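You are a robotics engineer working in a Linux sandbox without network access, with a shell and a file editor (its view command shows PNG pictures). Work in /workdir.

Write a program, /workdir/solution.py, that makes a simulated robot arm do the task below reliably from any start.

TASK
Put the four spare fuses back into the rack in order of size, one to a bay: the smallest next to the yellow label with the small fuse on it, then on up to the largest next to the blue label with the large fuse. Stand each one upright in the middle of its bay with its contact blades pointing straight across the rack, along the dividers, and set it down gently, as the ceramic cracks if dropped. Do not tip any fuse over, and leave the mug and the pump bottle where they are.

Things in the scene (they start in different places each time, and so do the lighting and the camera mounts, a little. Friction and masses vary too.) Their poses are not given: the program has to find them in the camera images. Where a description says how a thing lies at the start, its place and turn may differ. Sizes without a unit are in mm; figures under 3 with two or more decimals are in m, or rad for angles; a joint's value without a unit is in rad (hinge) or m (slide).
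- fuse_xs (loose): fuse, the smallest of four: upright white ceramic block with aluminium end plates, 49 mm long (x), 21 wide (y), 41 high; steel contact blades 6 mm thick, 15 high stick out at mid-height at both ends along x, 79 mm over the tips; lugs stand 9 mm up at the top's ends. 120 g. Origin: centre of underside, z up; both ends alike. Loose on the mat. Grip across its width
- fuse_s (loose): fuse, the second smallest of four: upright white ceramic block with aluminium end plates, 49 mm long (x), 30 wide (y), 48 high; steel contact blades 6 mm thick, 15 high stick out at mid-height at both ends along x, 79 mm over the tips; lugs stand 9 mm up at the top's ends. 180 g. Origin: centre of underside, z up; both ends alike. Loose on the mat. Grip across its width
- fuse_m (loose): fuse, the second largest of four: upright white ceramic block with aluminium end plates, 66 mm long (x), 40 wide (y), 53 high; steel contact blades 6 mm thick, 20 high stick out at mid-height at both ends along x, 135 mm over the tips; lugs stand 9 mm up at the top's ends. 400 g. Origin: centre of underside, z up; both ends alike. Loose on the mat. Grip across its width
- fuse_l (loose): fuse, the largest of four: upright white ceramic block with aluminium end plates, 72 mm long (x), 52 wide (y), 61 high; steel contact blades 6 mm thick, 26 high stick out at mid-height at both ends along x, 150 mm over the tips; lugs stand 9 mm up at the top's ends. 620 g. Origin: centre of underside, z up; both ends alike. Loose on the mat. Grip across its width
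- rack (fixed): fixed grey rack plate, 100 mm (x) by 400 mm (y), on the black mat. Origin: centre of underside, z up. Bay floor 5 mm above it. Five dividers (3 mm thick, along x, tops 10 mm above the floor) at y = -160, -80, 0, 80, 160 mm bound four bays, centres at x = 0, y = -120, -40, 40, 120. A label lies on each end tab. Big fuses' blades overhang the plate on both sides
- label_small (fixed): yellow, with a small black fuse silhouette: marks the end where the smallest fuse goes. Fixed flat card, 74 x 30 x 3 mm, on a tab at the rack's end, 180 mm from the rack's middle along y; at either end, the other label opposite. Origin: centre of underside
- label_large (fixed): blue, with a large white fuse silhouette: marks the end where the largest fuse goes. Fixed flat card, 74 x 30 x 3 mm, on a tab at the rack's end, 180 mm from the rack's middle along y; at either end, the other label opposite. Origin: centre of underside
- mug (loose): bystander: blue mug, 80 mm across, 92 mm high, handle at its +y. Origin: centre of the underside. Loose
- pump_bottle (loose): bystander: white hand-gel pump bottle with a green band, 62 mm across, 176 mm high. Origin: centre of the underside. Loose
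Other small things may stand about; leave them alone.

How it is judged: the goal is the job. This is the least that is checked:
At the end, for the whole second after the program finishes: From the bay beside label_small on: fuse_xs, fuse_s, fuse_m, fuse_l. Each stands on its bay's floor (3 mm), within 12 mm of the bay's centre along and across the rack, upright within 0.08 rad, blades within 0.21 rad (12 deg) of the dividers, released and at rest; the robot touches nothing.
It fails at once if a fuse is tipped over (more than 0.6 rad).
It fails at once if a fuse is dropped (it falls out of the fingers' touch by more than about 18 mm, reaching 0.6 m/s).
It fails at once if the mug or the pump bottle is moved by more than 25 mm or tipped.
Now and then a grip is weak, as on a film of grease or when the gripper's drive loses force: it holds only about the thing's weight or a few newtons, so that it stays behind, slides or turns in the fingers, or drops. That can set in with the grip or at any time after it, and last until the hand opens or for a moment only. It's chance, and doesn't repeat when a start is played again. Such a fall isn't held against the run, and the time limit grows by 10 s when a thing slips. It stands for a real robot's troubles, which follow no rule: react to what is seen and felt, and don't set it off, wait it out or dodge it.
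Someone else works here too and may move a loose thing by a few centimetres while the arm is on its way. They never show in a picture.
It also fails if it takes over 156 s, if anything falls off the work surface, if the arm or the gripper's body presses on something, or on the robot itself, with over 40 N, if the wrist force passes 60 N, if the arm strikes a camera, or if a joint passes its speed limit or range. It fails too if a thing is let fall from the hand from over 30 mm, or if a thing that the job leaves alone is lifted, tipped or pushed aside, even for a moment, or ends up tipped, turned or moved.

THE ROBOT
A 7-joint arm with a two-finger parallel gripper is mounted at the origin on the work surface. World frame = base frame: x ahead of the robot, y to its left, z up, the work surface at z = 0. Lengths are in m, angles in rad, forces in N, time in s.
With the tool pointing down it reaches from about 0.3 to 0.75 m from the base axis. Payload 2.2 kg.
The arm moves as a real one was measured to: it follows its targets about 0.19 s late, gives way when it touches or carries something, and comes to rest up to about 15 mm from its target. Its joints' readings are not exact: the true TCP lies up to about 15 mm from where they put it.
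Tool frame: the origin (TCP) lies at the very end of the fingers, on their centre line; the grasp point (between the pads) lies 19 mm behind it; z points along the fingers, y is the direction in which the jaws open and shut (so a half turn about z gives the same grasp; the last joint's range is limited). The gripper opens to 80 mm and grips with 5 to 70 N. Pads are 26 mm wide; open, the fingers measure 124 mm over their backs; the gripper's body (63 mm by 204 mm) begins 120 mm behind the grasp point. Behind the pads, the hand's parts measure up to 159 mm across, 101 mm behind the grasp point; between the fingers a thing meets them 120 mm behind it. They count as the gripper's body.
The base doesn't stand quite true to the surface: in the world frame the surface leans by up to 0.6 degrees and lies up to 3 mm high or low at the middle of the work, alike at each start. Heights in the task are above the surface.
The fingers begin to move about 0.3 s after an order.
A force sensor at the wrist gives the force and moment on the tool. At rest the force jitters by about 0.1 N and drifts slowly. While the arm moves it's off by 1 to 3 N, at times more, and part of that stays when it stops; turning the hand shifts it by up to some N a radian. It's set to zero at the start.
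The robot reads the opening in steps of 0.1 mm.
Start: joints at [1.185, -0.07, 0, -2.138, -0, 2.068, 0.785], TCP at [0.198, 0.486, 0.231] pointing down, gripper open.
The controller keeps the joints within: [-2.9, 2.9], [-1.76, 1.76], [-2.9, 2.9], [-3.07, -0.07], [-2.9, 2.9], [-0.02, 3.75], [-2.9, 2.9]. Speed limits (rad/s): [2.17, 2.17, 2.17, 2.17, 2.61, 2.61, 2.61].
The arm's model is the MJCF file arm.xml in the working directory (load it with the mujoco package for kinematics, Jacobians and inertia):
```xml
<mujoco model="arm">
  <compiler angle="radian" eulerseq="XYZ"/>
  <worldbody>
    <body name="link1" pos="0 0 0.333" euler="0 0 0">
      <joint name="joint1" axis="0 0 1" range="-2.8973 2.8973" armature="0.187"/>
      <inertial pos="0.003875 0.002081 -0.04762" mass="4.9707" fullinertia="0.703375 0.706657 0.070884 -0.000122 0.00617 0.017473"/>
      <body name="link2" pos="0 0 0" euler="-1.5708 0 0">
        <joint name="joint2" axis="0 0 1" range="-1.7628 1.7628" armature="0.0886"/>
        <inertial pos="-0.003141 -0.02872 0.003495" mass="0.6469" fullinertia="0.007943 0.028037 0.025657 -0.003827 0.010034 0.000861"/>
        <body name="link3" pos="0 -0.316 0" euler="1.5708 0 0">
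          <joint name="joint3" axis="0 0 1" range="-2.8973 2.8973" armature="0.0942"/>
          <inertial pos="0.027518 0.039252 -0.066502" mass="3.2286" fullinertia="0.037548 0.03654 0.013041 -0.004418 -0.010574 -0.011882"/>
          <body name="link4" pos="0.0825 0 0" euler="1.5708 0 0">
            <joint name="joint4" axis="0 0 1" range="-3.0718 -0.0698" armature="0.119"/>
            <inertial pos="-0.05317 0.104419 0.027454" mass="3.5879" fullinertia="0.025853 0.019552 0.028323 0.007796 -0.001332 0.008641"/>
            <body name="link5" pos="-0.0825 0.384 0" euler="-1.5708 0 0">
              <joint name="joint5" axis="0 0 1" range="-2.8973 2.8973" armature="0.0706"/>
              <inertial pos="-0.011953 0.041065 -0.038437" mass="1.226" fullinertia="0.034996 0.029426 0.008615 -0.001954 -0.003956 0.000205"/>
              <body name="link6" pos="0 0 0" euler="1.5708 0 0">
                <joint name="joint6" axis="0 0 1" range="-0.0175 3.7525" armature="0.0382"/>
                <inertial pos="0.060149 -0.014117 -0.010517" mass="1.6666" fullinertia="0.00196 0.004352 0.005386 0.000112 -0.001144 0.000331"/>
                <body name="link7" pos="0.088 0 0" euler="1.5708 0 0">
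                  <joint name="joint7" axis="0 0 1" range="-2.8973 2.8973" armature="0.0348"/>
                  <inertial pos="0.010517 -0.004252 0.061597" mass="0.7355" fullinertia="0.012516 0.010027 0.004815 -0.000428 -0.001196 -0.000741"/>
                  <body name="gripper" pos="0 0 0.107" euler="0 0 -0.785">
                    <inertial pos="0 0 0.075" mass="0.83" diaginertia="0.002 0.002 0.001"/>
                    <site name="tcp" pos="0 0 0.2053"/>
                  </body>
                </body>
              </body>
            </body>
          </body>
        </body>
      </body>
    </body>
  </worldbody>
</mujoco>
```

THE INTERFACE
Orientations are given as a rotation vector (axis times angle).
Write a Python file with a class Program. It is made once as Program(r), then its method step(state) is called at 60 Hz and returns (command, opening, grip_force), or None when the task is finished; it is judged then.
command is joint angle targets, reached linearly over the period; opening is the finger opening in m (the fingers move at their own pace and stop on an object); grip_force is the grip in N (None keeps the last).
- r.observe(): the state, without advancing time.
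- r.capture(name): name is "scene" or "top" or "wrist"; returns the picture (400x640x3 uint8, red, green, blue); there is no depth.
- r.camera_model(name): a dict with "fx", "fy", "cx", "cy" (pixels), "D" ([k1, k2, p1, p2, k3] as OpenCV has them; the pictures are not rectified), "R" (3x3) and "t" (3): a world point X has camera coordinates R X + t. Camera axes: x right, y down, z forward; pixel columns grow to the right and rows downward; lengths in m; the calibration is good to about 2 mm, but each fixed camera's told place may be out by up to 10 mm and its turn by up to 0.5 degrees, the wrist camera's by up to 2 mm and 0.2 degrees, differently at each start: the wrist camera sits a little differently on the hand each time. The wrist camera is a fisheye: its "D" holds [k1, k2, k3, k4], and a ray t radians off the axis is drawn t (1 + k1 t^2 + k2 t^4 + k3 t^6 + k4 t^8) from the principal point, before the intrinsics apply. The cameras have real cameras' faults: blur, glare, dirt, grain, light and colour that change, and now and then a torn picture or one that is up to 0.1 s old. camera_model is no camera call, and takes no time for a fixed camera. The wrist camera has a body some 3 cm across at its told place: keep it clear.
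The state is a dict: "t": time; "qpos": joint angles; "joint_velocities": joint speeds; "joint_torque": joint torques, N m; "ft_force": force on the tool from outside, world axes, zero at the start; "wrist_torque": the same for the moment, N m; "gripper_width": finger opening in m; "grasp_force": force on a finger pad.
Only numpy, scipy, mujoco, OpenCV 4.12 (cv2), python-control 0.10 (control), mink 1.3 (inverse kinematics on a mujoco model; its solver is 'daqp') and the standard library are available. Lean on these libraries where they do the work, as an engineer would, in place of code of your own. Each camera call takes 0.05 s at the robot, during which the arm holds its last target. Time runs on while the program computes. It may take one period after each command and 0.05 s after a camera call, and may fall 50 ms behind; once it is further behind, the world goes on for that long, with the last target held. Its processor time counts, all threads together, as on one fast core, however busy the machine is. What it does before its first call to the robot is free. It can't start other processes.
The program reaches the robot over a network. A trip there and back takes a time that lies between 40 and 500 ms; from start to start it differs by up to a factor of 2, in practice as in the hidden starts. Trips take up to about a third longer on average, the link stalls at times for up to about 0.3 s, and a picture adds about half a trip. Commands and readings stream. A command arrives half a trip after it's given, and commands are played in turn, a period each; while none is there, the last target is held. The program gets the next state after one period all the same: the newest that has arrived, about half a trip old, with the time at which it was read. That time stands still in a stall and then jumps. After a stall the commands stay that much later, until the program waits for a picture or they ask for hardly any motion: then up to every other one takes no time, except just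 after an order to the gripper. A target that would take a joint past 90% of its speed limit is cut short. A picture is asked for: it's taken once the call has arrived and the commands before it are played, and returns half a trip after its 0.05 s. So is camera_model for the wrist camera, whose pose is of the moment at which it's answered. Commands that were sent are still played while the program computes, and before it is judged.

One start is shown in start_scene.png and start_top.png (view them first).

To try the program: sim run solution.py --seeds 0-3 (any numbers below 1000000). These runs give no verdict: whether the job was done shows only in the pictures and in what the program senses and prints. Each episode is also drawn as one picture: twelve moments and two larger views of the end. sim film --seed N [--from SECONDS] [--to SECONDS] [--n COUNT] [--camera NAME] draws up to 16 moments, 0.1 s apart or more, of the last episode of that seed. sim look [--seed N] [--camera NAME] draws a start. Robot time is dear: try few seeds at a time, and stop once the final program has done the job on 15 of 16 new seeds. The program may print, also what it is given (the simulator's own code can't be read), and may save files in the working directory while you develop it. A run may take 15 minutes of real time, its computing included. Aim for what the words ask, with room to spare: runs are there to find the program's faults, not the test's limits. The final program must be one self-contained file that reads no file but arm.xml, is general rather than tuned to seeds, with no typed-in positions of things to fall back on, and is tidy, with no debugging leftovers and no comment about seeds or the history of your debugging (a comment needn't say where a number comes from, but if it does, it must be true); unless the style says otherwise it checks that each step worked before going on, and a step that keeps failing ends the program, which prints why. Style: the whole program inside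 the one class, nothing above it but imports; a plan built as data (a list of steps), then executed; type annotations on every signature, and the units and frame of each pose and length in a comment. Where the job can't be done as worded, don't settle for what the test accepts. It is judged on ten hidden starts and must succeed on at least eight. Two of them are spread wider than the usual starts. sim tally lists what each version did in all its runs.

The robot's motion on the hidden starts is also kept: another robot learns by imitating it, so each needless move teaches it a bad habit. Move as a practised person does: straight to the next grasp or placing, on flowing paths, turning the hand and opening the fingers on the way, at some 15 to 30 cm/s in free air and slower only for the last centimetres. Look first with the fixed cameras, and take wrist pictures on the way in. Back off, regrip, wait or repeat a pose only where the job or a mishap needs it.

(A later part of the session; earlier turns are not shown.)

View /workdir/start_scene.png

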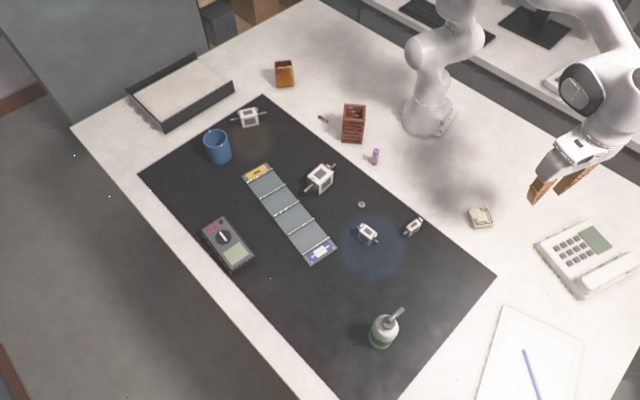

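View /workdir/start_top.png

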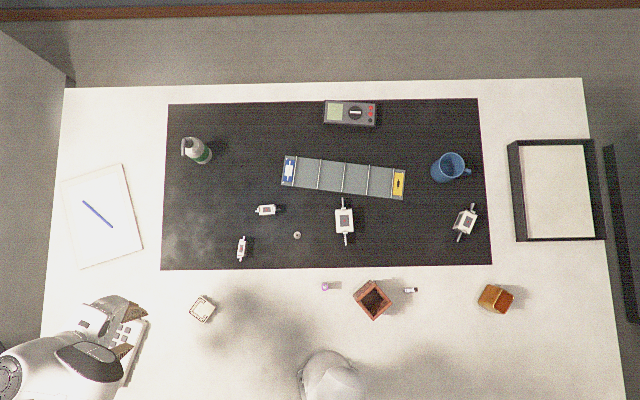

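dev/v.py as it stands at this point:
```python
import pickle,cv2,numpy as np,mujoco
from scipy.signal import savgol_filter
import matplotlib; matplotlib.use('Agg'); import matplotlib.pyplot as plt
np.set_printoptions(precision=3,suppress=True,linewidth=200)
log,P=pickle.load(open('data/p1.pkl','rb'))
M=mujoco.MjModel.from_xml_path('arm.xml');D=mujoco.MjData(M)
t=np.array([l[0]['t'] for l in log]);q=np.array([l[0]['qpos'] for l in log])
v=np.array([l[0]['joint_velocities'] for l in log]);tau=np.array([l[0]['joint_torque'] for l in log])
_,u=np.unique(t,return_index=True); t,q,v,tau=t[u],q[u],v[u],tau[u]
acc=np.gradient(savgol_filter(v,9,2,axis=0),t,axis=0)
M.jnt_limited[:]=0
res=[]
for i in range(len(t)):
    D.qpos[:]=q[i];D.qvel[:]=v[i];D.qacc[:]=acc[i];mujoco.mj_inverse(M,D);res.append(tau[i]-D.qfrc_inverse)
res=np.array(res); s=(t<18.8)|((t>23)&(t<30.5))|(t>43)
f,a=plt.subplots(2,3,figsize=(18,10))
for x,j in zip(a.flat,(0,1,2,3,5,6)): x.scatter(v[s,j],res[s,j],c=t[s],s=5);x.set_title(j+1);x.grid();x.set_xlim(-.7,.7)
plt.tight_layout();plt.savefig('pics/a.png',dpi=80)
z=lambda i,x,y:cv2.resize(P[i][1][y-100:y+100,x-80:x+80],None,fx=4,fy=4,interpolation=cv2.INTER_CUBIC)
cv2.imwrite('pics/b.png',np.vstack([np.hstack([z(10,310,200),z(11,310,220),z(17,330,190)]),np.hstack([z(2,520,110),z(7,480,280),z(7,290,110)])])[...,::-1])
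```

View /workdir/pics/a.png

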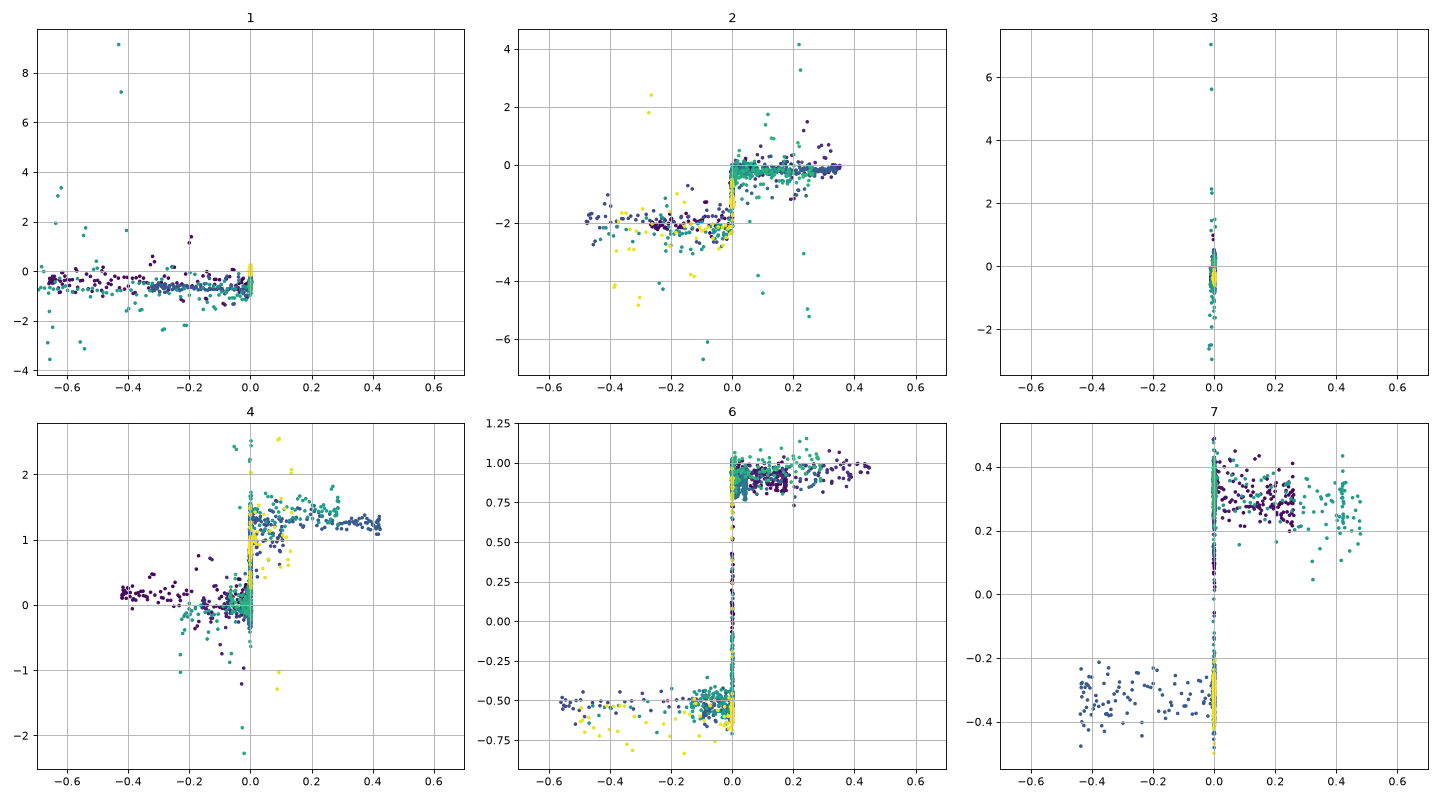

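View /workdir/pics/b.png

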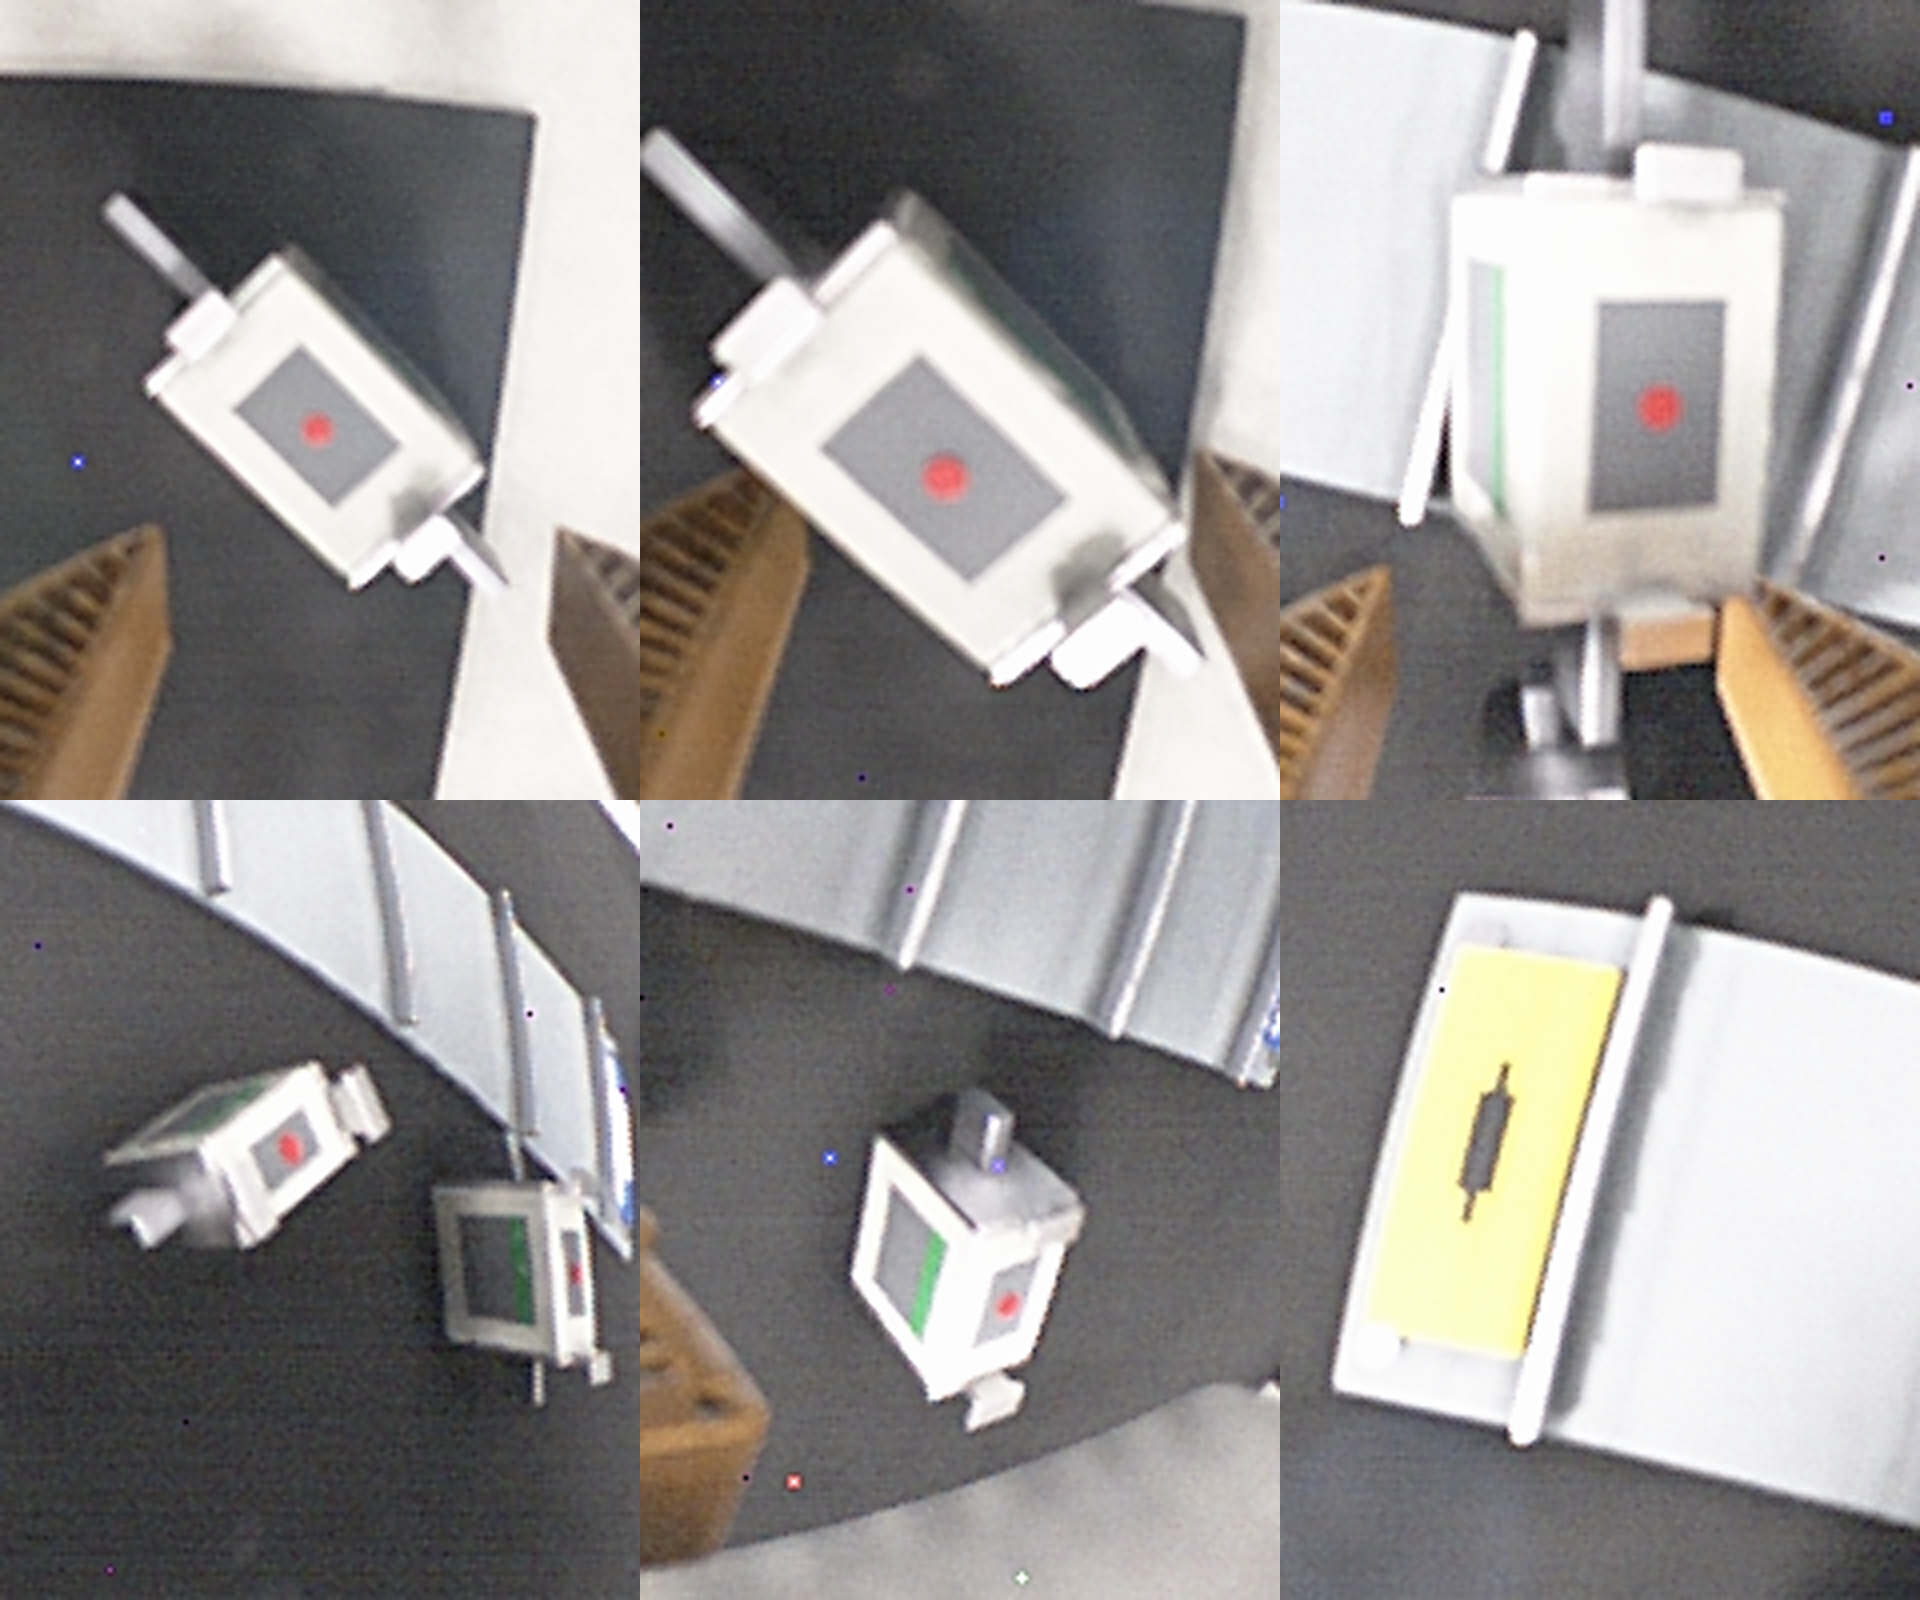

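```bash
cd /workdir; cat > dev/head.txt <<'E'
from collections import deque
from itertools import permutations, product
from typing import Any, Callable, Iterator, NamedTuple

import cv2
import mink
import mujoco
import numpy as np
from scipy.ndimage import map_coordinates, maximum_filter
from scipy.optimize import least_squares, linear_sum_assignment
from scipy.spatial.transform import Rotation


class Program:
    """Stands four fuses in a rack, in order of size.

    Units are m, rad, N and s throughout. A pose is [x, y, z, roll, pitch, yaw], in the world
    (robot base) frame unless its comment names another. A thing's own frame has its origin at
    the centre of its underside, z up. The hand frame has its origin at the TCP and is the tool
    frame turned half about x: z runs up the fingers, y is the jaws' direction.
    """

    class Setback(Exception):
        """A step did not work; it may be tried again."""

    class Fuse(NamedTuple):
        length: float  # m, body along its own x
        width: float  # m, body along its own y
        height: float  # m, body without the lugs
        span: float  # m, over the blade tips
        blade: float  # m, height of a blade
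        mass: float  # kg
        grip: float  # m, TCP above the underside when held

    class View(NamedTuple):
        image: np.ndarray
        model: dict  # as camera_model gives it; R and t take world points to the camera frame
        fisheye: bool

    class Patch(NamedTuple):
        """A picture redrawn on a level plane; columns run along world x, rows along world y."""
        colour: np.ndarray
        grey: np.ndarray
        corner: np.ndarray  # m, world: the point of the plane at pixel (0, 0)
        cell: float  # m per pixel
        eye: np.ndarray  # m, world: the camera

    FUSES = {"fuse_xs": Fuse(0.049, 0.021, 0.041, 0.079, 0.015, 0.12, 0.015),
             "fuse_s": Fuse(0.049, 0.030, 0.048, 0.079, 0.015, 0.18, 0.017),
             "fuse_m": Fuse(0.066, 0.040, 0.053, 0.135, 0.020, 0.40, 0.018),
             "fuse_l": Fuse(0.072, 0.052, 0.061, 0.150, 0.026, 0.62, 0.020)}
    LUG = 0.009  # m, lugs above a fuse's top
    PLATE = (0.5, 0.6)  # the dark plate on a fuse's top, as shares of its length and width
    # The rack frame's +y points to the small label.
    BAY_Y = {"fuse_xs": 0.12, "fuse_s": 0.04, "fuse_m": -0.04, "fuse_l": -0.12}  # m, rack frame
    RACK_HALF = (0.05, 0.20)  # m, half size of the plate along its x and y
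    FLOOR = 0.005  # m, bay floor above the rack's origin
    DIVIDER = 0.015  # m, divider tops above the rack's origin

E
cat > dev/vision.txt <<'E'
    # ------------------------------------------------------------------ geometry

    @staticmethod
    def _matrix(pose: np.ndarray) -> np.ndarray:
        """Pose to 4x4 transform (m)."""
        matrix = np.eye(4)
        matrix[:3, :3] = Rotation.from_euler("xyz", pose[3:]).as_matrix()
        matrix[:3, 3] = pose[:3]
        return matrix

    @staticmethod
    def _pose(matrix: np.ndarray) -> np.ndarray:
        """4x4 transform (m) to pose."""
        return np.r_[matrix[:3, 3], Rotation.from_matrix(matrix[:3, :3]).as_euler("xyz")]

    @staticmethod
    def _apply(matrix: np.ndarray, points: np.ndarray) -> np.ndarray:
        """Points (m) from a transform's own frame to its parent frame."""
        return points @ matrix[:3, :3].T + matrix[:3, 3]

    @staticmethod
    def _nearest_turn(yaw: float, near: float) -> float:
        """The yaw, give or take half turns, that is closest to `near` (rad)."""
        return near + (yaw - near + np.pi / 2) % np.pi - np.pi / 2

    @staticmethod
    def _corners(half_x: float, half_y: float, *heights: float, x: float = 0.0) -> np.ndarray:
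        """Corners (m, own frame) of a level rectangle centred at (x, 0), at each of the heights."""
        return np.array([(x + a * half_x, b * half_y, z) for z in heights
                         for a, b in ((1, 1), (-1, 1), (-1, -1), (1, -1))])

    # ------------------------------------------------------------------ pictures

    def _flatten(self, view: View, centre: np.ndarray, half: tuple[float, float], cell: float) -> Patch:
        """Redraw a view on the level plane through `centre` (m, world), `half` (m) to each side."""
        model = view.model
        corner = centre[:3] - (*half, 0.0)
        to_camera = np.c_[model["R"][:, :2] * cell, model["R"] @ corner + model["t"]]
        intrinsics = np.array([[model["fx"], 0, model["cx"]], [0, model["fy"], model["cy"]], [0, 0, 1]])
        size = tuple(int(round(2 * h / cell)) + 1 for h in half)
        maps = (cv2.fisheye if view.fisheye else cv2).initUndistortRectifyMap(
            intrinsics, np.asarray(model["D"], float), np.linalg.inv(to_camera), np.eye(3), size, cv2.CV_32FC1)
        colour = cv2.remap(view.image, *maps, cv2.INTER_LINEAR, borderMode=cv2.BORDER_REPLICATE).astype(np.float32)
        return self.Patch(colour, cv2.cvtColor(colour, cv2.COLOR_RGB2GRAY), corner, cell, -model["R"].T @ model["t"])

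    @staticmethod
    def _pixels(patch: Patch, points: np.ndarray) -> np.ndarray:
        """Where points (m, world) show in a patch (column, row)."""
        rays = points - patch.eye
        on_plane = patch.eye[:2] + rays[..., :2] * (patch.corner[2] - patch.eye[2]) / rays[..., 2:]
        return (on_plane - patch.corner[:2]) / patch.cell

    @staticmethod
    def _fill(canvas: np.ndarray, pixels: np.ndarray, shade: float) -> None:
        cv2.fillConvexPoly(canvas, cv2.convexHull(np.round(pixels * 16).astype(np.int32)), shade, shift=4)

    def _fuse_faces(self, fuse: Fuse) -> list[tuple[np.ndarray, float]]:
        """A fuse seen from above: corners (m, own frame) and brightness of its parts, back to front."""
        x, y, top = fuse.length / 2, fuse.width / 2, fuse.height
        low, high = (top - fuse.blade) / 2, (top + fuse.blade) / 2
        lugs = [(self._corners(0.003, 0.008, top, top + self.LUG, x=end), 0.9) for end in (x + 0.002, -x - 0.002)]
        return [(self._corners(fuse.span / 2, 0.003, low, high), 0.3), (self._corners(x, y, 0.0, top), 0.4),
                (self._corners(fuse.span / 2, 0.003, high), 0.7), (self._corners(x, y, top), 1.0), *lugs,
                (self._corners(x * self.PLATE[0], y * self.PLATE[1], top), 0.45)]

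    def _rack_faces(self) -> list[tuple[np.ndarray, float]]:
        """The rack seen from above: corners (m, own frame) and brightness."""
        return [(self._corners(*self.RACK_HALF, self.FLOOR), 1.0)]

    def _match(self, patch: Patch, faces: list[tuple[np.ndarray, float]], guess: np.ndarray, reach: float,
               yaws: np.ndarray, avoid: np.ndarray = np.empty((0, 2))) -> tuple[float, np.ndarray]:
        """Correlate sketches of a thing with a patch: the best score (up to 1) and its pose.

        Tries the yaws (rad) within `reach` (m) of the pose `guess`, but not at `avoid` (xy in m, world).
        """
        fine, rim, steps = 3, int(0.012 / patch.cell), int(reach / patch.cell)
        disc = cv2.getStructuringElement(cv2.MORPH_ELLIPSE, (2 * rim + 1,) * 2)
        stride = patch.cell * (patch.eye[2] - guess[2] - faces[-1][0][0, 2]) / (patch.eye[2] - patch.corner[2])
        shifts = np.stack(np.meshgrid(*[np.arange(-steps, steps + 1) * stride] * 2), -1)
        allowed = (np.linalg.norm(guess[:2] + shifts[:, :, None] - avoid, axis=-1) > 0.035).all(-1)
        best = (-1.0, guess)
        for yaw in yaws:
            frame = self._matrix(np.r_[guess[:3], 0, 0, yaw])
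            shapes = [self._pixels(patch, self._apply(frame, corners)) for corners, _ in faces]
            low = np.floor(np.vstack(shapes).min(0)) - rim
            size = (np.ceil(np.vstack(shapes).max(0)) + rim + 1 - low).astype(int)
            sketch = np.zeros(size[::-1] * fine, np.float32)
            for shape, (_, shade) in zip(shapes, faces):
                self._fill(sketch, (shape - low) * fine + (fine - 1) / 2, shade)
            sketch = cv2.resize(sketch, size, interpolation=cv2.INTER_AREA)
            mask = cv2.dilate((sketch > 0).astype(np.float32), disc)
            window = cv2.getRectSubPix(patch.grey, size + 2 * steps, low + (size - 1) / 2)
            scores = cv2.matchTemplate(window, cv2.GaussianBlur(sketch, (0, 0), 0.6), cv2.TM_CCOEFF_NORMED, mask=mask)
            scores = np.where(allowed & (np.abs(scores) <= 1), scores, -1)
            peak = np.unravel_index(scores.argmax(), scores.shape)
            if scores[peak] > best[0]:
                best = (float(scores[peak]), np.r_[guess[:2] + shifts[peak], guess[2], 0, 0, yaw])
        return best

    @staticmethod
    def _rim(half_x: float, half_y: float, z: float, spacing: float, bright_inside: bool) -> np.ndarray:
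        """Samples on a level rectangle's edge: rows of point (m, own frame) and direction to the dark side."""
        rows = []
        for axis, side in product((0, 1), (1, -1)):
            across, along = ((half_x, half_y), (half_y, half_x))[axis]
            for offset in np.linspace(-1, 1, max(3, int(2 * along / spacing))) * (along - 0.002):
                row = np.array([0, 0, z, 0, 0, 0])
                row[[axis, 1 - axis, 3 + axis]] = side * across, offset, side if bright_inside else -side
                rows.append(row)
        return np.array(rows)

    def _fuse_edges(self, fuse: Fuse) -> np.ndarray:
        """Edge samples (m, own frame) of a fuse's top, where no lug covers it, and of its plate."""
        x, y = fuse.length / 2, fuse.width / 2
        outline = self._rim(x, y, fuse.height, 0.002, True)
        plate = self._rim(x * self.PLATE[0], y * self.PLATE[1], fuse.height, 0.0015, False)
        return np.vstack([outline[np.abs(outline[:, 1]) > 0.0102], plate])

    def _fit(self, patch: Patch, edges: np.ndarray, guess: np.ndarray, spread: np.ndarray,
             searches: tuple[float, ...], parent: np.ndarray = np.eye(4)) -> tuple[float, np.ndarray]:
        """Pull a thing's edges onto those in a patch: the share of them that agree, and the pose.

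        `guess` and the result are poses in the frame `parent`; `spread` is how far each of the six
        may be off (m, rad); `searches` is how far (m) edges are sought in each round.
        """
        grey = cv2.GaussianBlur(patch.grey, (0, 0), 0.8)

        def project(change: np.ndarray, points: np.ndarray) -> np.ndarray:
            return self._pixels(patch, self._apply(parent @ self._matrix(guess + change[:6] * spread), points))

        # The seventh unknown is the bloom (pixels) by which bright areas spread into dark ones.
        change, misses = np.zeros(7), np.full(1, np.inf)
        for search in searches:
            start = project(change, edges[:, :3])
            normals = project(change, edges[:, :3] + 0.001 * edges[:, 3:]) - start
            normals /= np.linalg.norm(normals, axis=1, keepdims=True)
            reach = search / patch.cell
            offsets = np.arange(-reach - 1, reach + 1.01, 0.25)
            probes = start[:, None] + offsets[:, None] * normals[:, None]
            profiles = map_coordinates(grey, (probes[..., 1], probes[..., 0]), order=1, mode="nearest")
            falls, offsets = profiles[:, :-4] - profiles[:, 4:], offsets[2:-2]
            peaks = (falls[:, 1:-1] >= falls[:, :-2]) & (falls[:, 1:-1] > falls[:, 2:]) & (falls[:, 1:-1] > 2.5)
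            merit = np.where(peaks, falls[:, 1:-1], 0) * np.exp(-0.5 * (offsets[1:-1] / reach) ** 2)
            seen = merit.max(1) > 0
            if seen.sum() < 12:
                return 0.0, guess
            normals, points = normals[seen], edges[seen, :3]
            targets = start[seen] + offsets[1:-1][merit[seen].argmax(1), None] * normals
            scale = max(0.5, reach / 4)  # pixels

            def miss(change: np.ndarray) -> np.ndarray:
                return ((targets - project(change, points)) * normals).sum(1) - 0.5 * change[6]

            def cost(change: np.ndarray) -> np.ndarray:
                error = miss(change)
                return np.r_[np.sign(error) * np.sqrt(np.log1p((error / scale) ** 2)), change]

            change = least_squares(cost, change, method="lm", ftol=1e-3, max_nfev=80).x
            misses = np.abs(miss(change))
        return float((misses < 1).sum() / len(edges)), guess + change[:6] * spread

    # ------------------------------------------------------------------ finding things

    def _survey(self, top: View, scene: View) -> tuple[np.ndarray, np.ndarray, dict[str, np.ndarray], np.ndarray]:
        """Read the fixed cameras: mat outline (xy in m, world), rack pose, fuse poses, bystanders' boxes."""
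        middle, half = np.array([0.55, 0.0, 0.0]), (0.45, 0.75)  # m, world: all the arm can work on
        ground = self._flatten(top, middle, half, 0.004)
        mat = self._find_mat(ground)
        rack = self._find_rack(top, ground, mat)
        patches = [self._flatten(view, middle + (0, 0, 0.05), half, 0.003) for view in (top, scene)]
        boxes = self._find_bystanders(patches, mat, rack)
        return mat, rack, self._find_fuses(patches, mat, rack), boxes

    def _find_mat(self, ground: Patch) -> np.ndarray:
        """The black mat's outline (xy in m, world): the dark region that the bright table encloses."""
        grey = cv2.GaussianBlur(ground.grey, (0, 0), 1).astype(np.uint8)
        dark = cv2.threshold(grey, 0, 1, cv2.THRESH_BINARY_INV | cv2.THRESH_OTSU)[1]
        dark = cv2.morphologyEx(dark, cv2.MORPH_OPEN, np.ones((7, 7), np.uint8))
        region = max(cv2.findContours(dark, cv2.RETR_EXTERNAL, cv2.CHAIN_APPROX_SIMPLE)[0], key=cv2.contourArea)
        return cv2.boxPoints(cv2.minAreaRect(region)) * ground.cell + ground.corner[:2]

    def _open_mat(self, patch: Patch, mat: np.ndarray, rack: np.ndarray | None) -> np.ndarray:
        """Mask of the patch's pixels that show the mat or what stands on it, the rack left out."""
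        mask = np.zeros(patch.grey.shape, np.uint8)
        self._fill(mask, self._pixels(patch, np.c_[mat, np.zeros(len(mat))]), 1)
        if rack is not None:
            plate = self._apply(self._matrix(rack), self._corners(*self.RACK_HALF, 0.0, self.DIVIDER))
            self._fill(mask, self._pixels(patch, plate), 0)
        return cv2.erode(mask, np.ones((5, 5), np.uint8)) > 0

    def _find_rack(self, top: View, ground: Patch, mat: np.ndarray) -> np.ndarray:
        """The rack's pose from the top camera, its +y towards the yellow label."""
        inside = self._open_mat(ground, mat, None)
        grey = np.where(inside, ground.grey, np.median(ground.grey[inside]))
        coarse = ground._replace(grey=cv2.pyrDown(grey), cell=2 * ground.cell)
        guess = np.r_[mat.mean(0), np.zeros(4)]
        _, guess = self._match(coarse, self._rack_faces(), guess, 0.3, np.radians(np.arange(-90, 90, 5)))
        patch = self._flatten(top, guess[:3] + (0, 0, self.FLOOR), (0.25, 0.25), 0.0025)
        spread = np.array([0.02, 0.02, 1e-4, 1e-4, 1e-4, 0.1])
        share, rack = self._fit(patch, self._rim(*self.RACK_HALF, self.FLOOR, 0.005, True), guess, spread,
                                (0.015, 0.008, 0.005))
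        labels = np.array([[(x, end * 0.18, 0.008) for x in (-0.03, -0.02, 0.02, 0.03) for _ in (0,)] for end in (1, -1)])
        column, row = np.round(self._pixels(patch, self._apply(self._matrix(rack), labels))).astype(int).T
        yellowness = (cv2.blur(patch.colour, (5, 5))[row, column] @ (0.5, 0.5, -1.0)).mean(0)
        if share < 0.5 or abs(yellowness[0] - yellowness[1]) < 15:
            raise self.Setback("the rack and its labels are not clear in the top picture")
        rack[5] += 0 if yellowness[0] > yellowness[1] else np.pi
        return rack

    def _find_bystanders(self, patches: list[Patch], mat: np.ndarray, rack: np.ndarray) -> np.ndarray:
        """Boxes round the bottle and the mug, found where both cameras see their green and blue."""
        inside = self._open_mat(patches[0], mat, rack)
        boxes = []
        # Colour weights, then half widths and heights (m): the mug's handle, the bottle's body and its spout.
        for weights, parts in (((-1.0, 0.0, 1.0), ((0.060, 0.092),)),
                               ((-0.7, 1.0, -0.3), ((0.033, 0.150), (0.040, 0.176)))):
            tints = [cv2.GaussianBlur(p.colour @ np.float32(weights) / (p.grey + 40), (0, 0), 7) for p in patches]
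            tint = np.minimum(*[t - np.median(t[inside]) for t in tints]) * inside
            row, column = np.unravel_index(tint.argmax(), tint.shape)
            place = patches[0].corner[:2] + patches[0].cell * np.array([column, row])
            boxes += [(*place, 0.0, 0.0, 0.0, radius, top) for radius, top in parts]
        return np.array(boxes)

    def _find_fuses(self, patches: list[Patch], mat: np.ndarray, rack: np.ndarray) -> dict[str, np.ndarray]:
        """Poses of the four fuses: sketches are matched to the bright spots on the mat."""
        cleaned = []
        for patch in patches:
            inside = self._open_mat(patch, mat, rack)
            level = cv2.medianBlur(np.where(inside, patch.grey, np.median(patch.grey[inside])).astype(np.uint8), 61)
            cleaned.append(patch._replace(grey=np.where(inside, patch.grey - level, 0).astype(np.float32)))
        top, scene = cleaned
        glow = cv2.GaussianBlur(top.grey, (0, 0), 5)
        rows, columns = np.nonzero((glow == maximum_filter(glow, 21)) & (glow > 0.12 * glow.max()))
        spots = [np.r_[top.corner[:2] + top.cell * np.array([columns[i], rows[i]]), np.zeros(4)]
                 for i in np.argsort(-glow[rows, columns])[:12]]
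        if len(spots) < len(self.FUSES):
            raise self.Setback("fewer than four things show on the mat")
        sketches = [self._fuse_faces(fuse) for fuse in self.FUSES.values()]
        scores, poses = np.zeros((len(sketches), len(spots))), {}
        for j, spot in enumerate(spots):
            rough = [self._match(top, sketches[i], spot, 0.021, np.radians(np.arange(0, 180, 15))) for i in (0, 2)]
            for i, faces in enumerate(sketches):
                guess = rough[i // 2][1]
                above, poses[i, j] = self._match(top, faces, guess, 0.009, guess[5] + np.radians([-8, -4, 0, 4, 8]))
                aside, _ = self._match(scene, faces, poses[i, j], 0.03, poses[i, j][5:])
                scores[i, j] = 0.7 * above + 0.3 * aside
        pairs = list(zip(*linear_sum_assignment(scores, maximize=True)))
        self.dbg = scores, pairs
        if min(scores[pair] for pair in pairs) < 0.55:
            raise self.Setback("not all four fuses are clear in the fixed cameras' pictures")
        return {name: poses[pair] for name, pair in zip(self.FUSES, pairs)}
E
cat dev/head.txt dev/vision.txt > dev/vis.py
cat > dev/tsurvey.py <<'E'
import sys,pickle,glob,cv2,numpy as np,time
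sys.path[:0]=['dev','.']
P=__import__(sys.argv[1]).Program
cv2.setNumThreads(1)
np.set_printoptions(precision=2,suppress=True,linewidth=200)
s=P.__new__(P); ims=[]
for i,f in enumerate(sorted(glob.glob('data/p0_*'))):
    d=pickle.load(open(f,'rb')); V=[P.View(d[n][0],d[n+'_m'],False) for n in ('top','scene')]
    t=time.process_time()
    try: mat,rack,fu,bx=s._survey(*V)
    except P.Setback as e: print(i,e); continue
    sc,pairs=s.dbg; js=[j for _,j in pairs]
    print(i,round(time.process_time()-t,2),sc.shape[1],np.array([sc[p] for p in pairs]),'swap',np.array([sc[a,js[a]]+sc[a+1,js[a+1]]-sc[a,js[a+1]]-sc[a+1,js[a]] for a in range(3)]),'other',np.delete(sc,js,1).max(1))
    p=s._flatten(V[0],np.array([.58,0,0]),(.32,.62),.002); im=p.colour.astype(np.uint8).copy()
    def dr(pts,c): cv2.polylines(im,[np.round(s._pixels(p,pts)*16).astype(np.int32)],True,c,1,cv2.LINE_AA,4)
    dr(np.c_[mat,np.zeros(4)],(255,0,255)); dr(s._apply(s._matrix(rack),s._corners(.05,.2,.005)),(0,255,0)); dr(s._apply(s._matrix(rack),np.array([[0,0,0],[0,.15,0]])),(255,255,0))
    for (n,po),c in zip(fu.items(),[(255,0,0),(255,200,0),(0,255,0),(0,120,255)]):
        F=P.FUSES[n]; dr(s._apply(s._matrix(po),s._corners(F.length/2,F.width/2,F.height)),c)
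    a=np.linspace(0,6.28,20)
    for b in bx:
        for z in (0,b[-1]): dr(np.c_[b[0]+b[5]*np.cos(a),b[1]+b[5]*np.sin(a),a*0+z],(255,0,0))
    ims.append(im.transpose(1,0,2)[::-1,::-1])
while len(ims)%3: ims.append(ims[0]*0)
cv2.imwrite('pics/a.png',np.vstack([np.hstack(ims[i:i+3]) for i in range(0,len(ims),3)])[...,::-1])
E
OMP_NUM_THREADS=1 python dev/tsurvey.py vis
```

View /workdir/pics/a.png

```text
0 2.63 12 [0.9  0.9  0.89 0.77] swap [0.26 0.56 0.32] other [0.67 0.67 0.67 0.65]
1 2.4 12 [0.87 0.92 0.8  0.81] swap [0.32 0.49 0.27] other [0.71 0.73 0.65 0.62]
2 2.7 12 [0.88 0.87 0.92 0.9 ] swap [0.29 0.51 0.37] other [0.66 0.71 0.7  0.66]
3 2.1 11 [0.91 0.93 0.88 0.93] swap [0.28 0.48 0.43] other [0.7  0.69 0.64 0.65]
4 2.56 12 [0.86 0.88 0.93 0.92] swap [0.27 0.64 0.35] other [0.68 0.71 0.68 0.64]
5 2.27 12 [0.89 0.88 0.89 0.91] swap [0.2 0.6 0.3] other [0.68 0.74 0.66 0.64]
6 1.78 9 [0.92 0.84 0.9  0.93] swap [0.27 0.46 0.4 ] other [0.69 0.66 0.67 0.65]
7 2.42 12 [0.89 0.92 0.93 0.92] swap [0.24 0.59 0.36] other [0.65 0.67 0.66 0.65]
8 1.84 12 [0.9  0.9  0.85 0.93] swap [0.3  0.47 0.32] other [0.64 0.66 0.67 0.65]
9 2.19 12 [0.89 0.92 0.79 0.9 ] swap [0.31 0.51 0.25] other [0.68 0.7  0.67 0.66]
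10 2.31 12 [0.87 0.9  0.92 0.91] swap [0.2  0.58 0.33] other [0.68 0.7  0.66 0.63]
11 2.12 11 [0.89 0.93 0.9  0.92] swap [0.26 0.48 0.31] other [0.69 0.72 0.68 0.65]
12 2.09 10 [0.91 0.88 0.94 0.9 ] swap [0.32 0.6  0.31] other [0.65 0.68 0.67 0.63]
13 2.24 10 [0.88 0.88 0.92 0.93] swap [0.23 0.57 0.37] other [0.64 0.7  0.67 0.64]
14 1.98 10 [0.9  0.89 0.92 0.92] swap [0.19 0.54 0.38] other [0.7  0.65 0.65 0.63]
15 2.49 12 [0.9  0.89 0.89 0.92] swap [0.24 0.5  0.33] other [0.62 0.65 0.64 0.62]
16 2.6 12 [0.88 0.9  0.92 0.91] swap [0.25 0.58 0.32] other [0.71 0.74 0.63 0.61]
17 2.33 12 [0.88 0.87 0.91 0.93] swap [0.3  0.58 0.34] other [0.68 0.7  0.67 0.65]
18 2.1 9 [0.88 0.89 0.93 0.92] swap [0.25 0.59 0.39] other [0.7  0.68 0.69 0.65]
19 2.59 12 [0.92 0.84 0.92 0.86] swap [0.19 0.5  0.34] other [0.64 0.6  0.66 0.61]
```

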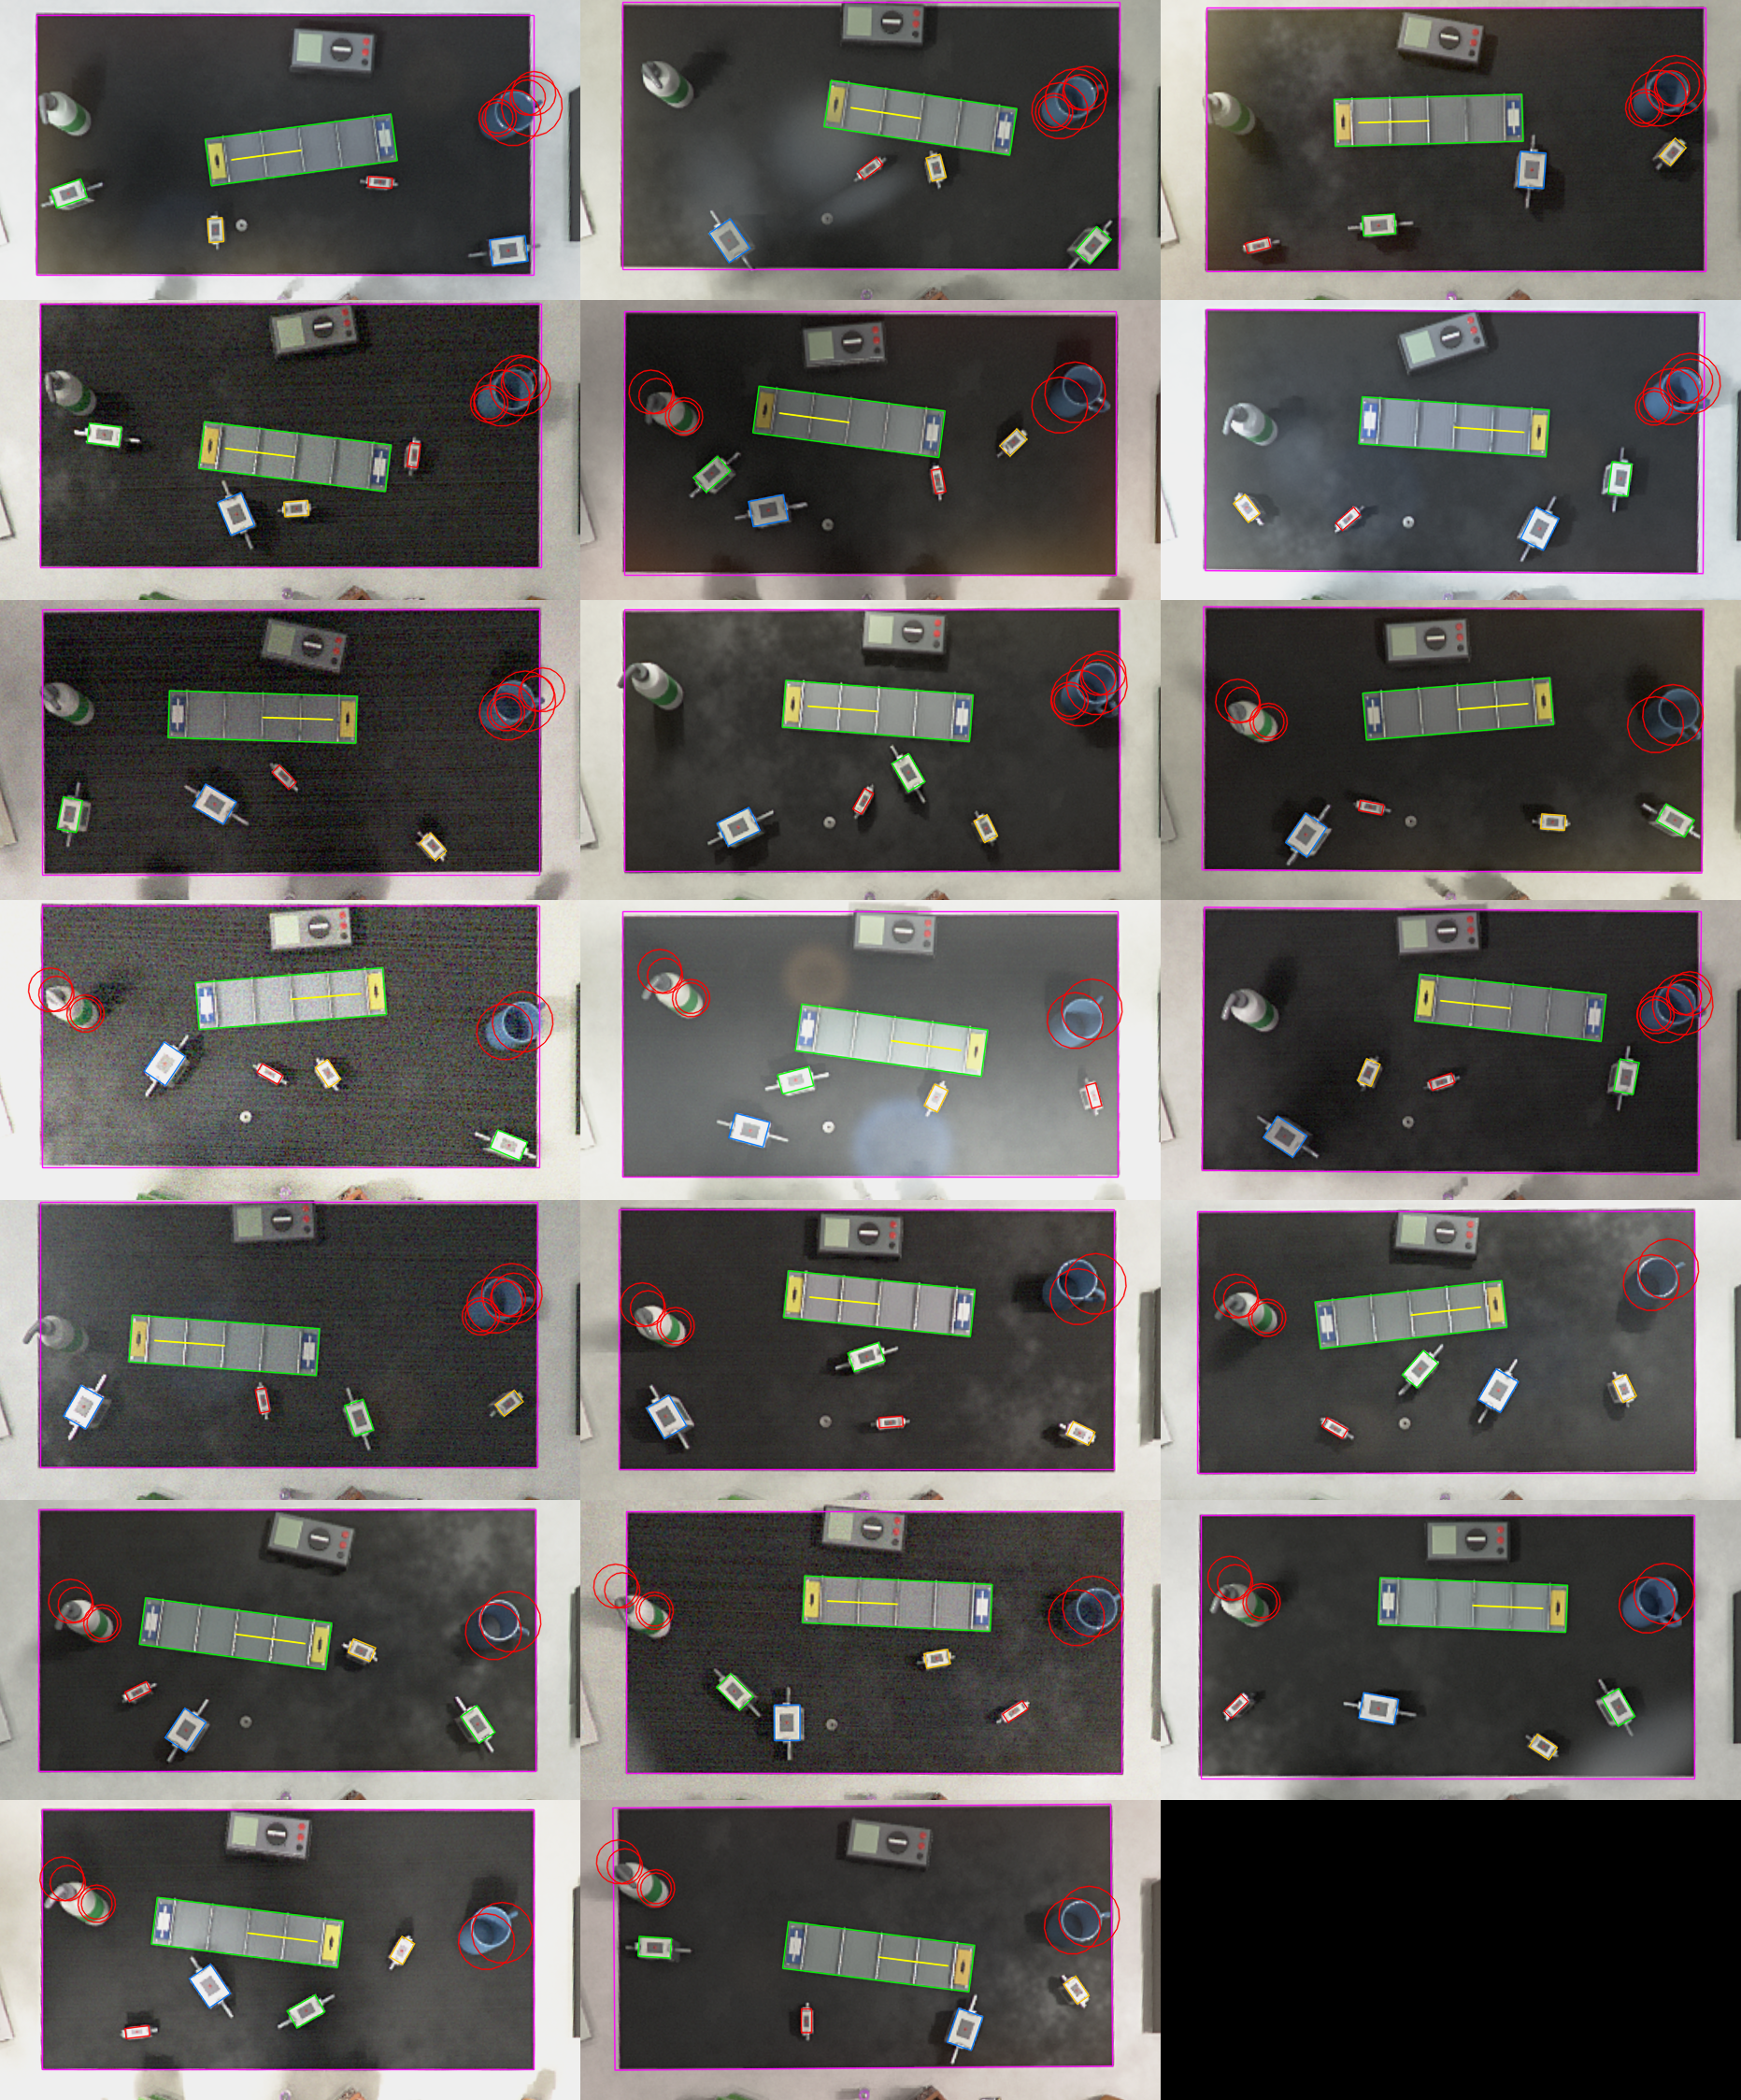

